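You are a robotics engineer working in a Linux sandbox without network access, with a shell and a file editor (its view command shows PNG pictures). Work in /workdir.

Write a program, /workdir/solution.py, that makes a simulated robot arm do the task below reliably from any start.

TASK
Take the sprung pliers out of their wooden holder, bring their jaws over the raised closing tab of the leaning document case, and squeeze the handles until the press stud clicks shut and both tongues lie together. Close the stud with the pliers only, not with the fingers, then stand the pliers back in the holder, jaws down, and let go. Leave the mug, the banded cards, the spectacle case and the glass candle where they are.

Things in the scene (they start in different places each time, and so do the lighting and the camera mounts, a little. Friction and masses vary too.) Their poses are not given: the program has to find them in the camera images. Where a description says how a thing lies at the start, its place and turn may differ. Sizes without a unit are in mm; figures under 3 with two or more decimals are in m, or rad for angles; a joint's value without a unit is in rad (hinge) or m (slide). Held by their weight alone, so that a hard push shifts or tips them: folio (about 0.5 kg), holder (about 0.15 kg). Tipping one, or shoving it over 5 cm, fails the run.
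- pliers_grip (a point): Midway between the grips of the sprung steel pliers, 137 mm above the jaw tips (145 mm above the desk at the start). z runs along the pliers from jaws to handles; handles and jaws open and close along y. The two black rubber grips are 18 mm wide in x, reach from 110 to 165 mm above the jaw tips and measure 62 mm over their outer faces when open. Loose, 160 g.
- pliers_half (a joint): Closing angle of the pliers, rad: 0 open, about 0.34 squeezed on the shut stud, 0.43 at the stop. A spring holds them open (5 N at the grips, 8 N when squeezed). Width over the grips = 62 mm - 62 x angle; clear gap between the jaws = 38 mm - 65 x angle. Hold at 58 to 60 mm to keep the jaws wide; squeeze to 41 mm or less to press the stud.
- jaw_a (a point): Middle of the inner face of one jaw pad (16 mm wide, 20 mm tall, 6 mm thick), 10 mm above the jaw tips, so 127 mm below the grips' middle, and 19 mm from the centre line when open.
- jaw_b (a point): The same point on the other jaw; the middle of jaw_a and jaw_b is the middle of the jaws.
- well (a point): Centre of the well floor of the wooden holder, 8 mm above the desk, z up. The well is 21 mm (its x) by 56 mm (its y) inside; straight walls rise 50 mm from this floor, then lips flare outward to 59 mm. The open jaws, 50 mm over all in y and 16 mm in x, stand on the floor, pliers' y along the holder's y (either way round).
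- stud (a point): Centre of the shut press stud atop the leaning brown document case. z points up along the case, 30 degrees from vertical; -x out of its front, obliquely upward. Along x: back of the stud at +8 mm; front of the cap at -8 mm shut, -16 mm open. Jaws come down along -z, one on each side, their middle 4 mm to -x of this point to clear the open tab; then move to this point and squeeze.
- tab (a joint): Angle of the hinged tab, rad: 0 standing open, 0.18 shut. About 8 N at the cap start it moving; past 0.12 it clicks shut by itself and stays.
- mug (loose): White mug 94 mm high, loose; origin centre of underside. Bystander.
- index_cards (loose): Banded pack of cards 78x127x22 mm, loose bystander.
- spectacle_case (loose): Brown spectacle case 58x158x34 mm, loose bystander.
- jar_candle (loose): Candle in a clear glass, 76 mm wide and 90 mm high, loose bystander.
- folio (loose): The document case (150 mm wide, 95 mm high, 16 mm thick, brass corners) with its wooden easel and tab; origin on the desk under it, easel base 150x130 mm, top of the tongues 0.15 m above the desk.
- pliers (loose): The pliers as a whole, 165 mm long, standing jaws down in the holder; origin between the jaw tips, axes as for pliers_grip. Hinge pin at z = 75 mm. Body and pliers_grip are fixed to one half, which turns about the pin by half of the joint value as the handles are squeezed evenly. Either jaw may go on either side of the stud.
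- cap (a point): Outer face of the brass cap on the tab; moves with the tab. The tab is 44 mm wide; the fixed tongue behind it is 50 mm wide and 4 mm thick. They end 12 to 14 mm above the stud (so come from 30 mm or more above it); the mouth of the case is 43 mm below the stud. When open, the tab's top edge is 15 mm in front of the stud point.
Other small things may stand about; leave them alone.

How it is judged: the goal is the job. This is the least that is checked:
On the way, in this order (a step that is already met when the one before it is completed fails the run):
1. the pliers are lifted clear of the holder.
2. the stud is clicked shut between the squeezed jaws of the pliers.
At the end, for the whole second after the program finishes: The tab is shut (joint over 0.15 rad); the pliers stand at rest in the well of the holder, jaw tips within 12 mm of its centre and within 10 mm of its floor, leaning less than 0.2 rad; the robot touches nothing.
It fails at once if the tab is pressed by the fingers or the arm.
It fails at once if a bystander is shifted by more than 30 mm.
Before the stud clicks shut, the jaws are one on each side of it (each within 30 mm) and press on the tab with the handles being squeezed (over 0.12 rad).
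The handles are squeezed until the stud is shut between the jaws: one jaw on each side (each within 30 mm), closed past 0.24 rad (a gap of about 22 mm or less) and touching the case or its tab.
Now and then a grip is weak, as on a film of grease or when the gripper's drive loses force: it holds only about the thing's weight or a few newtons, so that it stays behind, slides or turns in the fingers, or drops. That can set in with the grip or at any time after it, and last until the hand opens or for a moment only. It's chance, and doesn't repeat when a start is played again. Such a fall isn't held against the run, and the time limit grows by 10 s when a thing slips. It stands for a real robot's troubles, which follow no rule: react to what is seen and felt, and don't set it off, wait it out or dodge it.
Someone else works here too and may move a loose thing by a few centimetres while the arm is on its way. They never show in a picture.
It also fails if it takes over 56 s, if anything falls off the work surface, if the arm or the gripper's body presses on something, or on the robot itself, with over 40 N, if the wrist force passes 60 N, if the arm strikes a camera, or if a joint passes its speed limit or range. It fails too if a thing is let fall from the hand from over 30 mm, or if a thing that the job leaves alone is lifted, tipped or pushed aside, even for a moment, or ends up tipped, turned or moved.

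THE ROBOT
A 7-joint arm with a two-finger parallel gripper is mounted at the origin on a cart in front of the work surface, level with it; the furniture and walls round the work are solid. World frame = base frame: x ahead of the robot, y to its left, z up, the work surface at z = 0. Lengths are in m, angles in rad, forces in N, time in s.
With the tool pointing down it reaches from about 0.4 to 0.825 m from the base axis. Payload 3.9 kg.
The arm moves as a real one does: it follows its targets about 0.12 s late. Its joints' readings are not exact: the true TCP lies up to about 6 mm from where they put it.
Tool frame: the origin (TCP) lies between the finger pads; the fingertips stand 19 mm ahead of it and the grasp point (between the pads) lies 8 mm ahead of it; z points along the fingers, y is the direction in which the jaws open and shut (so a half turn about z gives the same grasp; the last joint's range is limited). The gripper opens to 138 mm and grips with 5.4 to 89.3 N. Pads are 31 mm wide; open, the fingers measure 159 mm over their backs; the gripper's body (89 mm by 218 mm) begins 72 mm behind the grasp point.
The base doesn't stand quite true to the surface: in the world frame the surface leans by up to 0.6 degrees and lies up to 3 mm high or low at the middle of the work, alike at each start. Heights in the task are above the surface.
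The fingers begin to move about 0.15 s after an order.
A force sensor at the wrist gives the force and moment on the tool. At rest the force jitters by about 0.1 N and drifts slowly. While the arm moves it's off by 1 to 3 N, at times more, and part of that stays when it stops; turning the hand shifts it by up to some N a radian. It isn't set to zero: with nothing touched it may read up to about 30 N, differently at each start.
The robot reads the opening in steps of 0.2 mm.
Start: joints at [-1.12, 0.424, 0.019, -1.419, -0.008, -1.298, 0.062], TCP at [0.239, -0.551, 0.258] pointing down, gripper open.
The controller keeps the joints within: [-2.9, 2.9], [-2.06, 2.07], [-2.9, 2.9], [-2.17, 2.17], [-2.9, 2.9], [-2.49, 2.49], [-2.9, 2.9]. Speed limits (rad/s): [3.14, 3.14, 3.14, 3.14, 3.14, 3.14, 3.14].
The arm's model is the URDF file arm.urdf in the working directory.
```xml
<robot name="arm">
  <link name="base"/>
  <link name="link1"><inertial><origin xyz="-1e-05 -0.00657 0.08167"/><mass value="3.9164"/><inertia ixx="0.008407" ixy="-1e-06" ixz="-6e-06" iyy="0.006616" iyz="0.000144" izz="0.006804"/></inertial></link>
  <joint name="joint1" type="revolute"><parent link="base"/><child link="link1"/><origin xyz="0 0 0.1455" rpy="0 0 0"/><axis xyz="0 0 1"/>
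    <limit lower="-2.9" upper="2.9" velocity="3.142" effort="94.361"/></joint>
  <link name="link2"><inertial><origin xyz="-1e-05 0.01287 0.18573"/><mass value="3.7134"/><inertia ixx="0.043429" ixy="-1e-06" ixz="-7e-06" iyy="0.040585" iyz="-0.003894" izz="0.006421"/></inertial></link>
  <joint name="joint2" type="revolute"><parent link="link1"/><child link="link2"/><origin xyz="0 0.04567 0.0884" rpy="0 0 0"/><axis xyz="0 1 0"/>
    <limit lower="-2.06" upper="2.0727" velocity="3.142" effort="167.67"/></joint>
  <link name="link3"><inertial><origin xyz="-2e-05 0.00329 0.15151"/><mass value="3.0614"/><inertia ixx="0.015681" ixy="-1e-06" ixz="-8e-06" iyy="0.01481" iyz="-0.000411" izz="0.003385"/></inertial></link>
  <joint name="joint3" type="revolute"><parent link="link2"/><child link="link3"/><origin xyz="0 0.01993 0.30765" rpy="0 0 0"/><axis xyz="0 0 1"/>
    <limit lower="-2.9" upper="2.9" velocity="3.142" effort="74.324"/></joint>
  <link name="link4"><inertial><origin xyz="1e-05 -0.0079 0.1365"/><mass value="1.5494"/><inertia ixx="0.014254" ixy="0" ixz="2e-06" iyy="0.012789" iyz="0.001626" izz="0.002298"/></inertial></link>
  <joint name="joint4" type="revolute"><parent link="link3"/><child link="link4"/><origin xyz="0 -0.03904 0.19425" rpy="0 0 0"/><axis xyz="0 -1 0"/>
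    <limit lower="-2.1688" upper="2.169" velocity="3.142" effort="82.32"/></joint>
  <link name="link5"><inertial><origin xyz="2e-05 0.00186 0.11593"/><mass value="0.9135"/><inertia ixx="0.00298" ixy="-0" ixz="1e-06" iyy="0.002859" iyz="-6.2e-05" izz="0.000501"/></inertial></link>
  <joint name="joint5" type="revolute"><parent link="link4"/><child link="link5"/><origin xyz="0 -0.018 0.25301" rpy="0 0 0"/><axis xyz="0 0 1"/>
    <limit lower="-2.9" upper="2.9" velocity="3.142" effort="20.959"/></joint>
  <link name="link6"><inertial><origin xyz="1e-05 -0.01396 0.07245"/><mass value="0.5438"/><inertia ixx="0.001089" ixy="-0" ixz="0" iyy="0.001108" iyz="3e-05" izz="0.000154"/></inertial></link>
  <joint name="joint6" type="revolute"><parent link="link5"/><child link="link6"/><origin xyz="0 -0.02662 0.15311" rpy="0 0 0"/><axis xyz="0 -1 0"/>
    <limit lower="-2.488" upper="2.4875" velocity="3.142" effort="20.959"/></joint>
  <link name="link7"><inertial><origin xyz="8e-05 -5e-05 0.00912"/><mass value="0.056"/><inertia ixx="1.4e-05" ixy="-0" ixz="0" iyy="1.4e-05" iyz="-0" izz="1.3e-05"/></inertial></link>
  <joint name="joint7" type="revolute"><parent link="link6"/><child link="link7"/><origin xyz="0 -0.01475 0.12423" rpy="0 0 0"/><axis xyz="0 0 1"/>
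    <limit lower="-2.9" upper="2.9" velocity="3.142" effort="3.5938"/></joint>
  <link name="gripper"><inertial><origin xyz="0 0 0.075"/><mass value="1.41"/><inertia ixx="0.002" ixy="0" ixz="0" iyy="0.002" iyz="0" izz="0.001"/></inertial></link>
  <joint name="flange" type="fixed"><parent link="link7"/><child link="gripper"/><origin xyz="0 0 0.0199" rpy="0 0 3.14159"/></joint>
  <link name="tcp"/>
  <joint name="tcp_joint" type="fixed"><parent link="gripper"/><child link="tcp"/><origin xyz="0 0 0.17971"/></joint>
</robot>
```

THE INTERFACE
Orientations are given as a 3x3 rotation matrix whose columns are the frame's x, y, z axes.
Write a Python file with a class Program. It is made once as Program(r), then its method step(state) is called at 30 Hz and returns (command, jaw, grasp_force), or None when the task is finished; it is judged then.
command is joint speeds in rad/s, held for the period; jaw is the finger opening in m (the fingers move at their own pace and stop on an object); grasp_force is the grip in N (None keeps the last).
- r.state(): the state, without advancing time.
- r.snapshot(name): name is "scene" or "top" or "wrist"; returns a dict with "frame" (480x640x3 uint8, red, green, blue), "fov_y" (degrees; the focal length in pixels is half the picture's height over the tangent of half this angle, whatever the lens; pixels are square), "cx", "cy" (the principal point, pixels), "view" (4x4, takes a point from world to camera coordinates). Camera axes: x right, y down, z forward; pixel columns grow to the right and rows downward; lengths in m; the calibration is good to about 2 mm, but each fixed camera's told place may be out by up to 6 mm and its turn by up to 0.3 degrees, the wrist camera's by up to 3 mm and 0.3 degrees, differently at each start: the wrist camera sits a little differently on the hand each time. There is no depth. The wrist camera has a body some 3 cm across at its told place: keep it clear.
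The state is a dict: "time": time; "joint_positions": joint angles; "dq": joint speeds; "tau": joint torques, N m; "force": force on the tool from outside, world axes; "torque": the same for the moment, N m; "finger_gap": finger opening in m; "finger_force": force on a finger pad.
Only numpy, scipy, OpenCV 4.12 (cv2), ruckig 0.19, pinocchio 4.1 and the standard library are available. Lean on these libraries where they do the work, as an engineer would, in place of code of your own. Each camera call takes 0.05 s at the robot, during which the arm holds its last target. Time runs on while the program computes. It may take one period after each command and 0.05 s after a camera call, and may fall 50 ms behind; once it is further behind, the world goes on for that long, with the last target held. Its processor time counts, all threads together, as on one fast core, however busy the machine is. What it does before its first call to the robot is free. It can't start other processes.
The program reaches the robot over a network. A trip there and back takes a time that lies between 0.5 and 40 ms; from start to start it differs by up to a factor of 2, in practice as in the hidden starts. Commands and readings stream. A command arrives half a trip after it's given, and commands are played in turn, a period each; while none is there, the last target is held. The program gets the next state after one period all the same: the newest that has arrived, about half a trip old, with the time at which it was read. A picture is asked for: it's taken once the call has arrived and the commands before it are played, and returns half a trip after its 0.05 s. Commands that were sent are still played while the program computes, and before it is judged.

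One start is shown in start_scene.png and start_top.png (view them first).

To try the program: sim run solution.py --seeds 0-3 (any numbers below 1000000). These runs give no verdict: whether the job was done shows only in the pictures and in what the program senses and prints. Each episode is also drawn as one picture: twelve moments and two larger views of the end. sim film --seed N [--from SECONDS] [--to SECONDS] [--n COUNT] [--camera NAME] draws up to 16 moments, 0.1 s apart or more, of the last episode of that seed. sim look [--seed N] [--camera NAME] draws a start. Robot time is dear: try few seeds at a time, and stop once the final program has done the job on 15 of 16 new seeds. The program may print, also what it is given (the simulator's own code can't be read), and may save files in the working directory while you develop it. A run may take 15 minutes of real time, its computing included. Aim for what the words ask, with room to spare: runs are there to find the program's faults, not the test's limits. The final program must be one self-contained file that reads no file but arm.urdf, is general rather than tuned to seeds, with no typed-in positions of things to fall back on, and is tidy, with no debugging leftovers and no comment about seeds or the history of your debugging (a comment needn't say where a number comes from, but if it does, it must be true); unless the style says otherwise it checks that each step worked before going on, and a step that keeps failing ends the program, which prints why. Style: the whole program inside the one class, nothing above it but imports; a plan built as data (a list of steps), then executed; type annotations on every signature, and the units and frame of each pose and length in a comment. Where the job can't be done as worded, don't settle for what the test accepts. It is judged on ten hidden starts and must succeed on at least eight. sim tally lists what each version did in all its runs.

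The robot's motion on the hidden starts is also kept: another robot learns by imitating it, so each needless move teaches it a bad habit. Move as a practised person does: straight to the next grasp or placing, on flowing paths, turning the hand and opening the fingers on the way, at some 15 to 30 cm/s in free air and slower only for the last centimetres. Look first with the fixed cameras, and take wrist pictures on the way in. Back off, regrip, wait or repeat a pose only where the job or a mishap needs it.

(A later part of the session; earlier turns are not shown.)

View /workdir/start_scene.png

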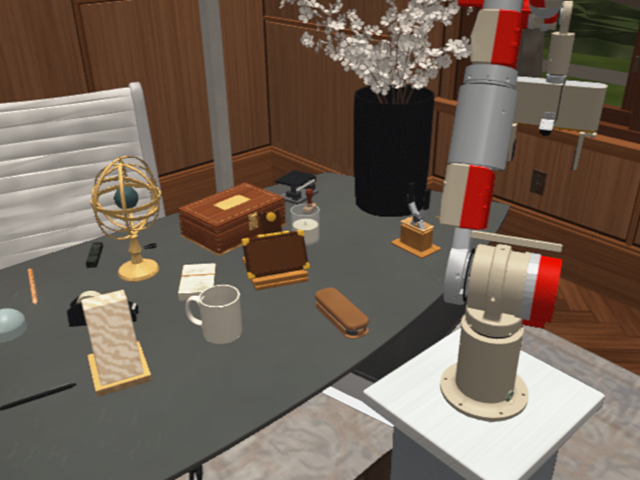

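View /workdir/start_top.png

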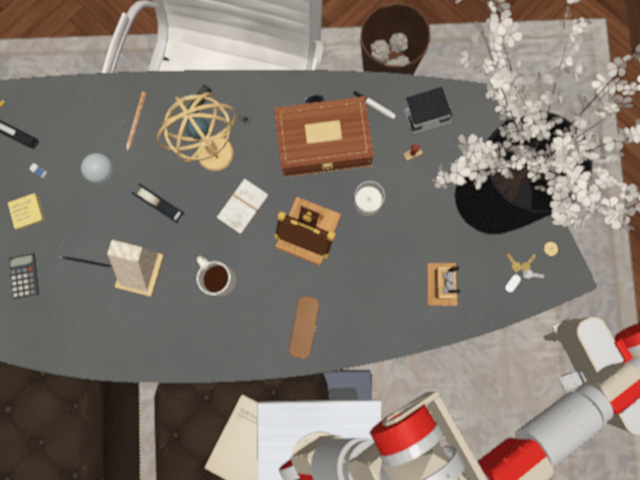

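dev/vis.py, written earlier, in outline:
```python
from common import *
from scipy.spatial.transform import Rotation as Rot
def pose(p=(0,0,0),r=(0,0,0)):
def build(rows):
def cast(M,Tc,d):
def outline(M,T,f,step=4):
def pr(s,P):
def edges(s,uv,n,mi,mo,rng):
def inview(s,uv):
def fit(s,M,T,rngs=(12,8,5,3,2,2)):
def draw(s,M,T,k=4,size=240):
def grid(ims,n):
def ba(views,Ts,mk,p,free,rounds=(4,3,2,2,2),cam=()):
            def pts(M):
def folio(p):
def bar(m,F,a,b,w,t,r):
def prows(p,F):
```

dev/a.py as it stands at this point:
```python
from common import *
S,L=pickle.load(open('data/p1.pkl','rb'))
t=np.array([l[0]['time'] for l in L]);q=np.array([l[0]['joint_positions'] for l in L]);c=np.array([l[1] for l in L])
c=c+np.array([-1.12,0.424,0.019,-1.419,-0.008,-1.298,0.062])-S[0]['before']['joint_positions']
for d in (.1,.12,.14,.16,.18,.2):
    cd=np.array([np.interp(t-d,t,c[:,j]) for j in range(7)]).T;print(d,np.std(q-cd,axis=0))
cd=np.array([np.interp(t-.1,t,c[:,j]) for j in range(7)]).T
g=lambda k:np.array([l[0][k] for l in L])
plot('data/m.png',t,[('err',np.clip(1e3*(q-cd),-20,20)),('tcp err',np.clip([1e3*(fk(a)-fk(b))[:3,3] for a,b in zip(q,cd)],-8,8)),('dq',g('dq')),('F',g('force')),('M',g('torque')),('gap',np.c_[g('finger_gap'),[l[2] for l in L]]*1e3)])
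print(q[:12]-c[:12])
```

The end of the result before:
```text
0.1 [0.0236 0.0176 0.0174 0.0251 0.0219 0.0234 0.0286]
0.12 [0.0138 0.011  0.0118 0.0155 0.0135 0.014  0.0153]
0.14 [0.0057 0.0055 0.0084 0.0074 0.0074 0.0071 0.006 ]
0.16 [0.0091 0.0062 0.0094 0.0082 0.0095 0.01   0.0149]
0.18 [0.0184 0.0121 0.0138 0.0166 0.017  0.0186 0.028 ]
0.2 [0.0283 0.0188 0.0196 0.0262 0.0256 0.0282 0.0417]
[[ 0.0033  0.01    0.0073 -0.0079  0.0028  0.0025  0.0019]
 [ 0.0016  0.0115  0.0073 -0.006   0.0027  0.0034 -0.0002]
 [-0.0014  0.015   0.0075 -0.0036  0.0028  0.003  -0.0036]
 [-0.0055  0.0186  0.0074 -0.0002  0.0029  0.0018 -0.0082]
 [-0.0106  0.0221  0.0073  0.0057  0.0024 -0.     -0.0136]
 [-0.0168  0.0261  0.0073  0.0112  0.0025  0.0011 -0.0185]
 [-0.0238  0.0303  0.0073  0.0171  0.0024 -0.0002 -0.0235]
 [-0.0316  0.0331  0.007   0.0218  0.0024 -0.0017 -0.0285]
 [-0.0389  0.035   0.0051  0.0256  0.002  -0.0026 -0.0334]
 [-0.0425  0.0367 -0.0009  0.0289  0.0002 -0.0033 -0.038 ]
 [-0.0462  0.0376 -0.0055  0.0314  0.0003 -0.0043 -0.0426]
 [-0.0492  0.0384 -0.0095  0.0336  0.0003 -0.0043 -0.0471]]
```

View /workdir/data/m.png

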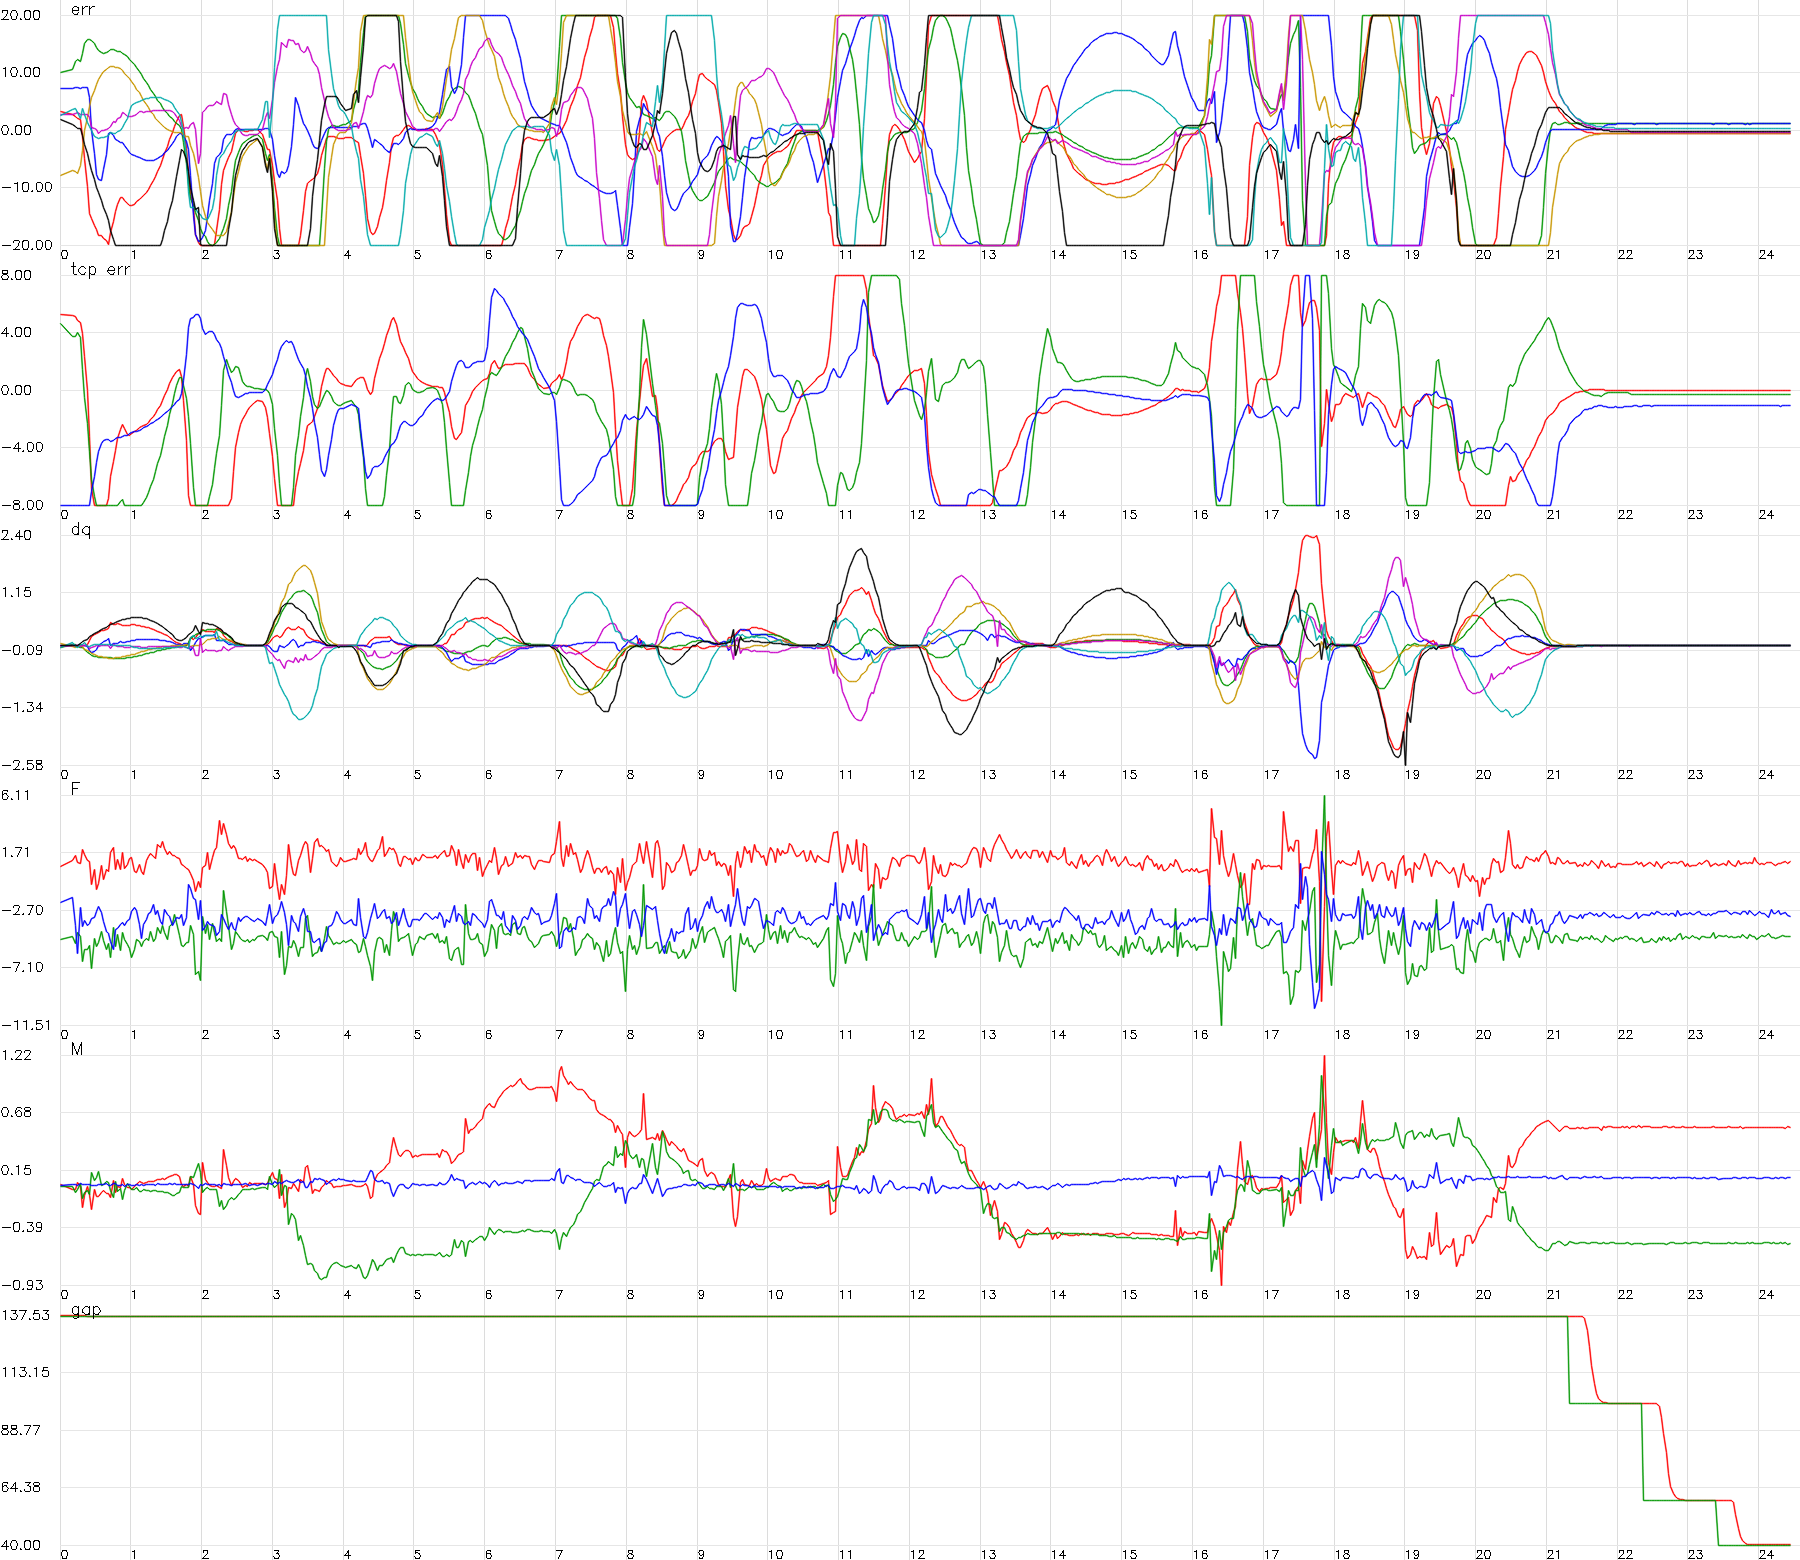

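```bash
cd /workdir; cat dev/base.py > dev/probe2.py; cat >> dev/probe2.py <<'E'
import sys; sys.path.insert(0,'/workdir/dev')
import vis
from vis import pose
vis.FP.update({'bz': 11.0, 'br': 2.3, 'lx': -68.2, 'lz': 18.2, 'lw': 9.0, 'lh': 11.6, 'sx': 21.7, 'sz': 136.5, 'cx': 1.4, 'ct': 15.0, 'cr': 4.8, 'kx': 1.0, 'ky': 67.3, 'kz': -50.3, 'kz2': -129.6, 'kw': 17.7, 'kt': 17.1, 'kr': 4.3, 'px': -7.8, 'pw': 133.7, 'ph': 73.6, 'tt': 14.6, 'ax': -4.5, 'az': -44.3, 'at': 12.3, 'nx': -8.1, 'ny': 30.3, 'nz': -42.1, 'nl': 16.4, 'nd': 6.1})
class Program(Base):
    out='data/p2.pkl'
    def find(s,M,W):
        s.shot(); x=dict(s.shots[-1]); T,q=vis.fit(x,M,x['view']@W); W=np.linalg.inv(x['view'])@T; print(q,W[:3,3]); return W
    def view(s,p,yaw,tx,ty,d):
        T=s.down(p,yaw); T[:3,:3]=T[:3,:3]@Rot.from_euler('xy',[tx,ty]).as_matrix()
        R=T[:3,:3]; z=R@s.CAM[:3,:3]@np.array([0,-.12,1]); T[:3,3]=np.array(p)-d*z-R@s.CAM[:3,3]
        yield from s.move(T); yield from s.wait(.3); s.shot()
    def run(s):
        s.q=np.array([-1.12,0.424,0.019,-1.419,-0.008,-1.298,0.062])
        H=pose((.533,-.277,0),(0,0,2.143-np.pi)); F=pose((.572,.123,.002),(0,0,-.8025)); flip=pose(r=(np.pi,0,0))
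        s.jaw=.09
        yield from s.move(H@pose((0,0,.22))@flip); yield from s.wait(.3)
        H=s.find(vis.holder(vis.HP),H); H=pose(H[:3,3],(0,0,np.arctan2(H[1,0],H[0,0])))
        yield from s.move(H@pose((0,0,.153))@flip,.12); yield from s.wait(.3); s.shot()
        s.jaw=.059; yield from s.wait(.8); s.shot()
        yield from s.move(H@pose((0,0,.3))@flip,.2); yield from s.wait(.3); s.shot(); s.shot('scene')
        G=pose((.0217,0,.1365),(0,np.pi/6,0)); tool=pose((0,0,.135),(0,0,np.pi/2))@flip
        yield from s.move(pose((0,0,.03))@F@G@pose((-.004,0,.06))@tool); yield from s.wait(.2)
        F=s.find(vis.folio(vis.FP),F)
        yield from s.move(F@G@pose((-.004,0,.035))@tool,.15); yield from s.wait(.3)
        F=s.find(vis.folio(vis.FP),F)
        yield from s.move(F@G@pose((-.004,0,0))@tool,.06); yield from s.wait(.3); s.shot(); s.shot('scene')
        yield from s.move(F@G@tool,.06)
        s.jaw=.038; yield from s.wait(1.); s.shot(); s.shot('scene')
        s.jaw=.059; yield from s.wait(.7); s.shot()
        yield from s.move(F@G@pose((0,0,.05))@tool,.1); yield from s.wait(.3); s.shot()
        yield from s.move(s.down([.5,-.08,.31],-.5))
        T=s.down([.46,-.1,.15],-.5)
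        yield from s.move(T); 
        T2=s.down([.46,-.1,.0],-.5)@pose(r=(0,-.7,0))@pose((0,0,-.155))
        yield from s.move(T2);s.shot('scene'); s.jaw=.1; yield from s.wait(1.2)
        yield from s.move(pose((0,0,.12))@T2); s.shot('top'); s.shot('scene')
        c=T2[:3,3]*.6+.4*np.array([.46,-.1,0]);c[2]=.01
        for a in ((-.5,0,0),(-.5,0,.55),(-.5,-.55,0),(-.5,.5,0),(-1.5,0,-.3)):
            yield from s.view(c,*a,.3)
        s.shot('top')
E
sim run dev/probe2.py --seeds 1; cat > dev/a.py <<'E'
from vis import *
S,L=pickle.load(open('data/p2.pkl','rb'))
for i,s in enumerate(S): print(i,s['name'],s['state']['time'],s['state']['finger_gap'],s['state']['finger_force'])
save('data/m0.png',grid([s['frame'] for s in S[:12]],3));save('data/m1.png',grid([s['frame'] for s in S[12:]],3))
t=np.array([l[0]['time'] for l in L]);g=lambda k:np.array([l[0][k] for l in L])
plot('data/m.png',t,[('z',[fk(q)[:3,3] for q in g('joint_positions')]),('F',g('force')),('M',g('torque')),('ff',g('finger_force')),('gap',np.c_[g('finger_gap'),[l[2] for l in L]]*1e3)])
E
python3 dev/a.py
```

View /workdir/data/m0.png

View /workdir/data/m1.png

View /workdir/data/m.png

```text
seed 1: stopped at 20.48 s: joint 7 passed its speed limit (20.48 s)
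  peaks (forces smoothed over 0.04 s; joint_speed as a share of its limit): {'wrist_N': 15.97, 'joint_speed': 1.75}
  printed:
    0.6504424778761062 [ 0.5315 -0.2782 -0.0006]
    0.835820895522388 [0.5667 0.1236 0.0023]
    0.7692307692307693 [0.567  0.1232 0.0029]
    ik fail [-0.0009  0.     -0.0006  0.      0.0015  0.    ]
    ik fail [-0.0024  0.     -0.0015  0.0002  0.0041 -0.0001]
    ik fail [-0.0046 -0.0001 -0.0028  0.0003  0.0076 -0.0009]
    ik fail [-0.0084 -0.0007 -0.0051  0.0006  0.0134 -0.0029]
    ik fail [-0.0142 -0.0019 -0.0084  0.0012  0.022  -0.0071]
    ik fail [-0.0215 -0.0039 -0.0126  0.0024  0.0321 -0.014 ]
    ik fail [-0.0302 -0.0066 -0.0175  0.0042  0.0435 -0.0237]
    ik fail [-0.0402 -0.0103 -0.0234  0.0067  0.0559 -0.0361]
    ik fail [-0.0502 -0.0145 -0.0294  0.0095  0.0679 -0.0497]
seed 1 drawn, picture: /workdir/pics/film_4_1.png
1 run
Traceback (most recent call last):
  File "/workdir/dev/a.py", line 2, in <module>
    S,L=pickle.load(open('data/p2.pkl','rb'))
                    ~~~~^^^^^^^^^^^^^^^^^^^^
FileNotFoundError: [Errno 2] No such file or directory: 'data/p2.pkl'
```

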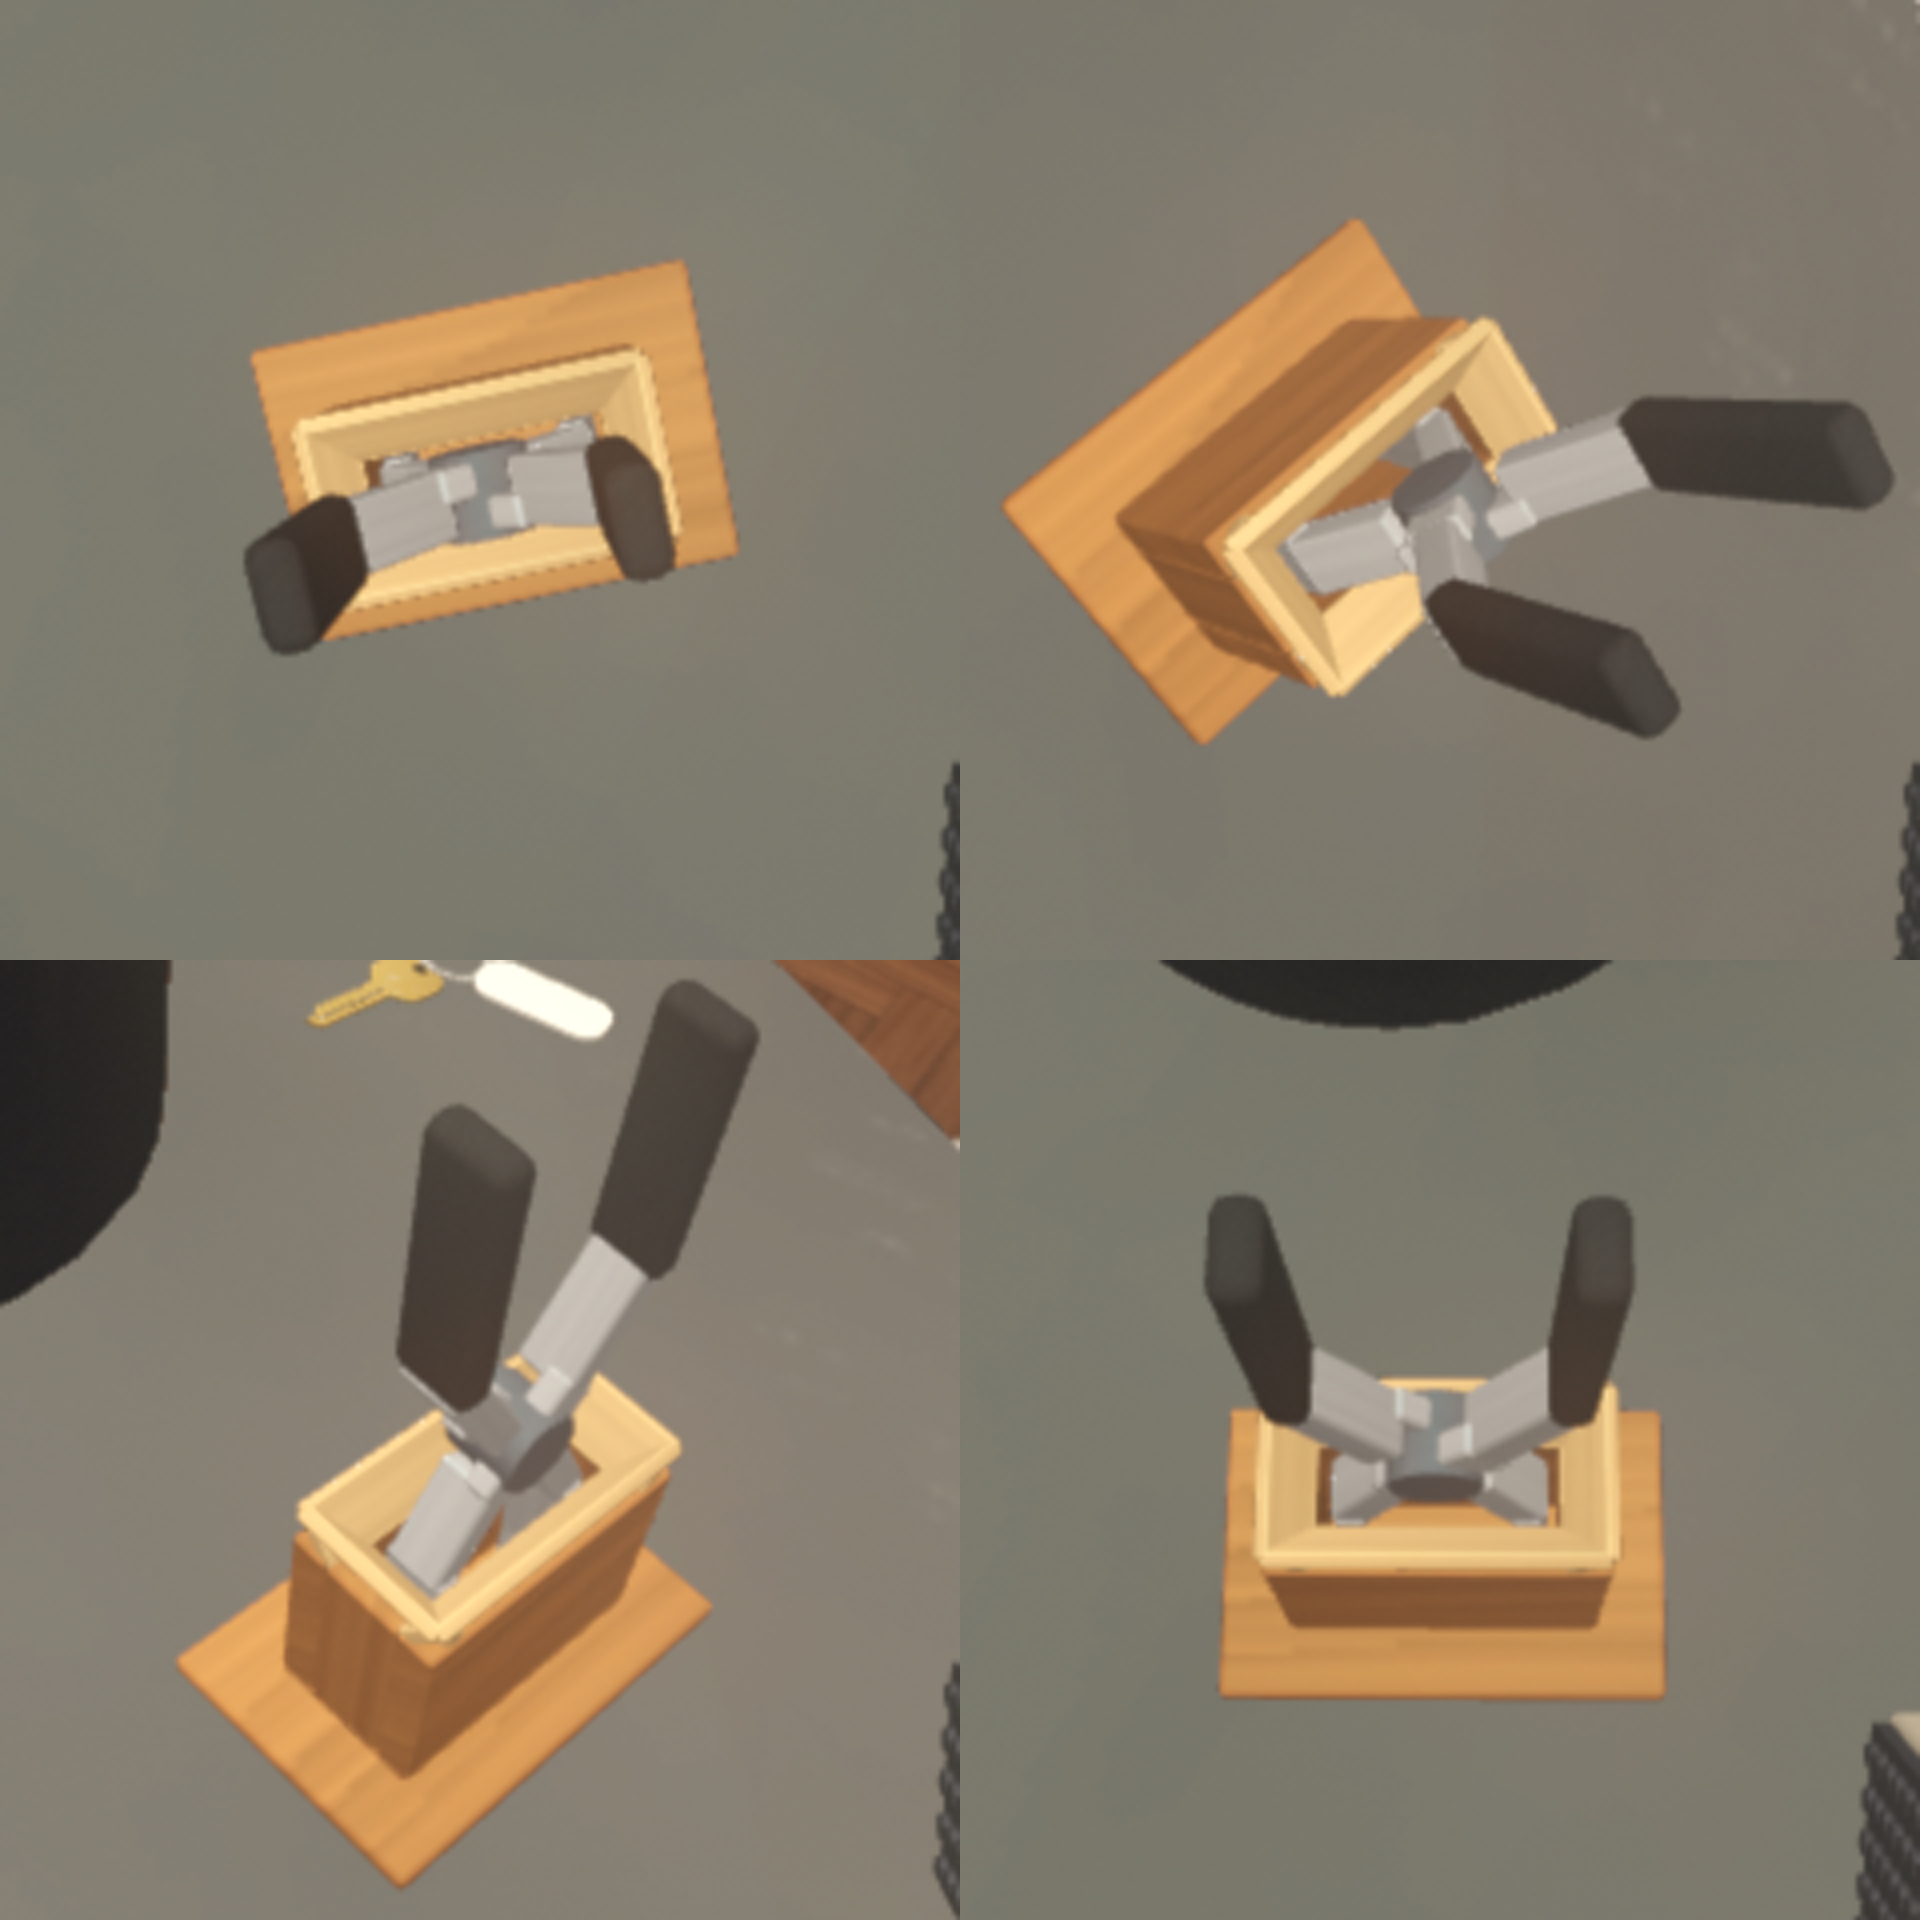

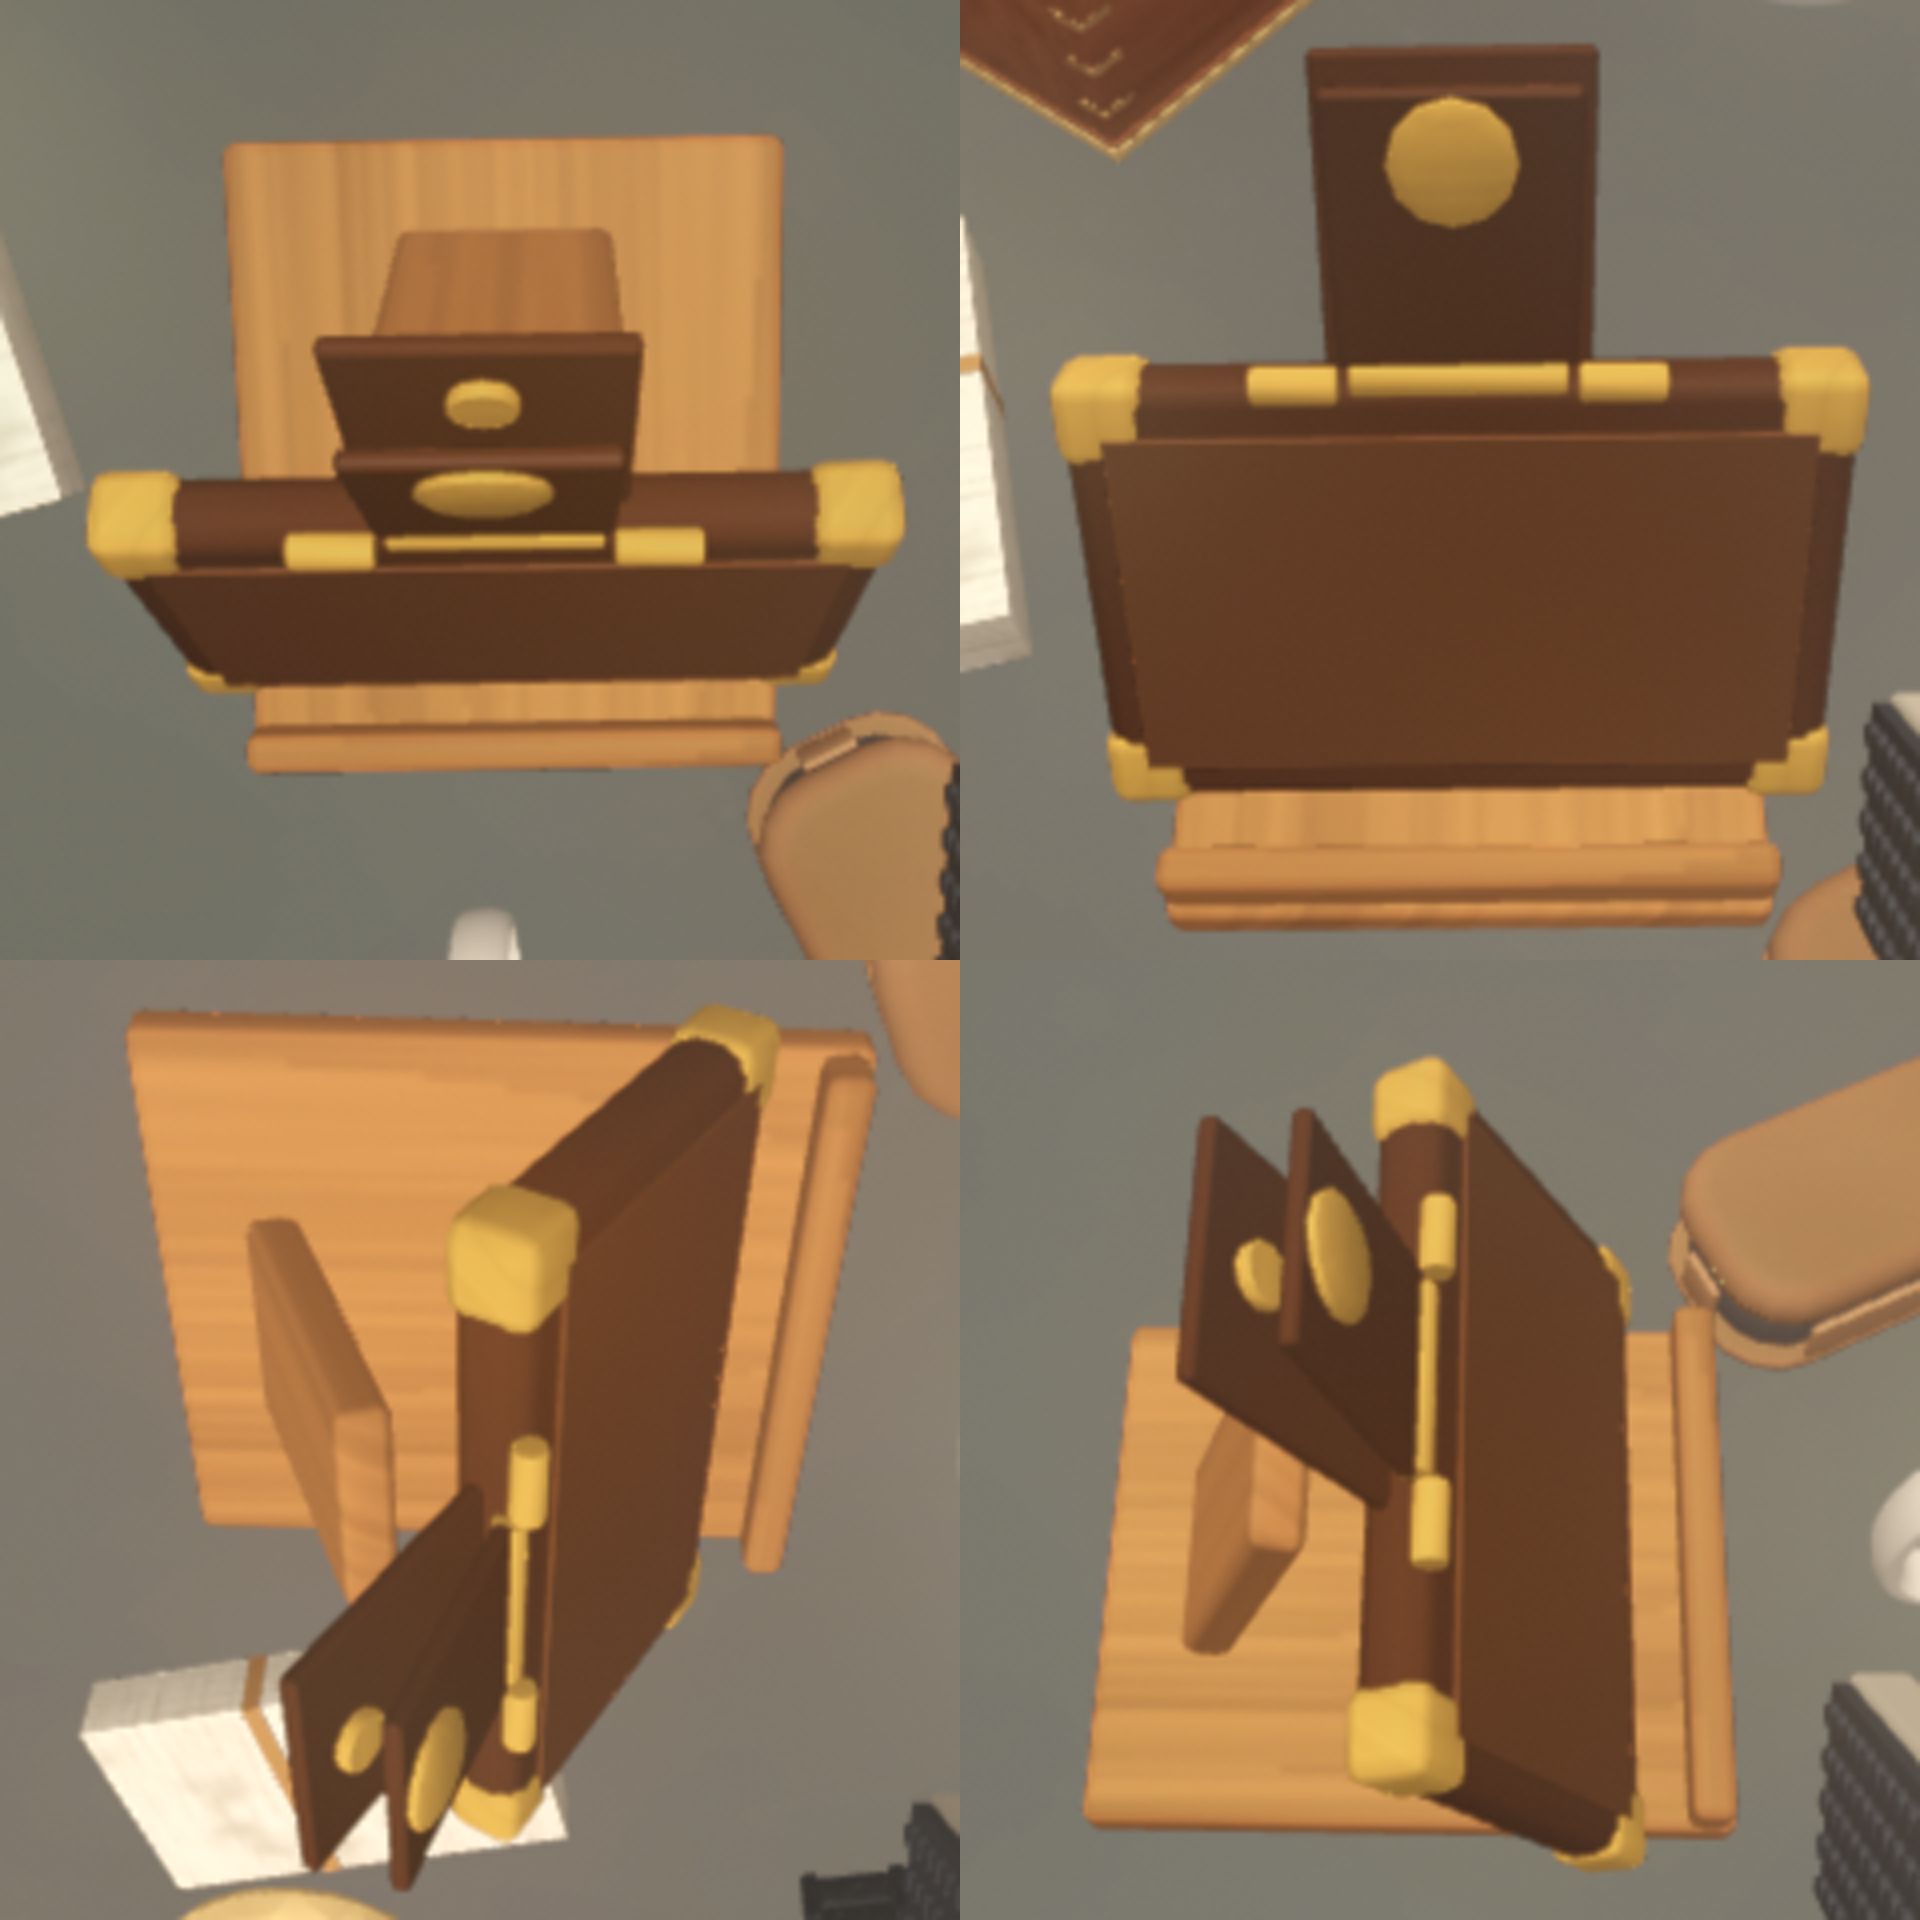

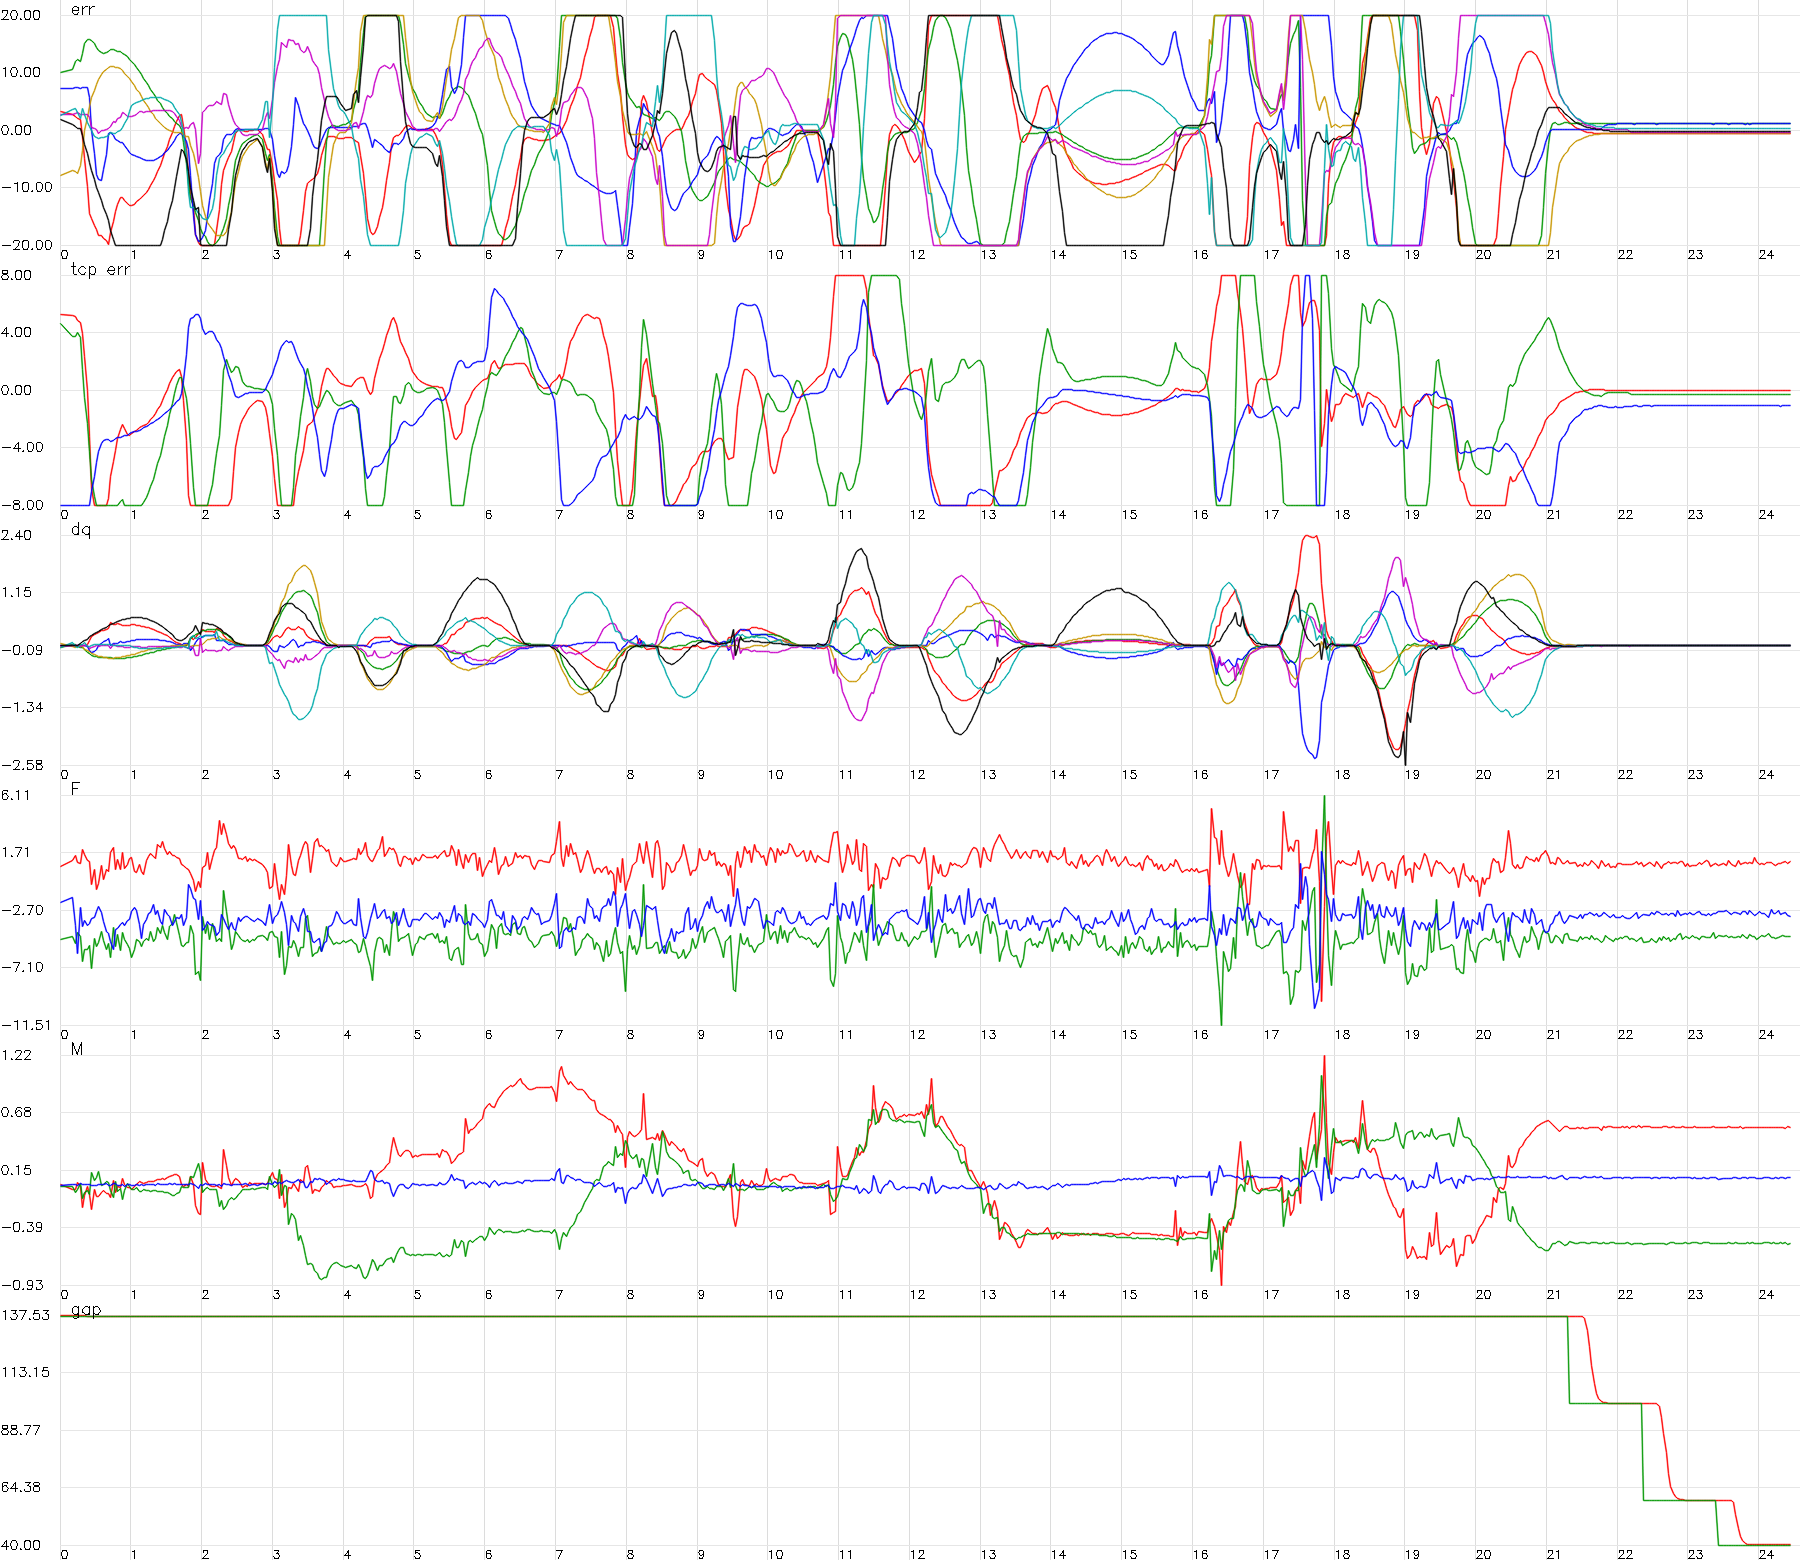

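View /workdir/pics/film_4_1.png

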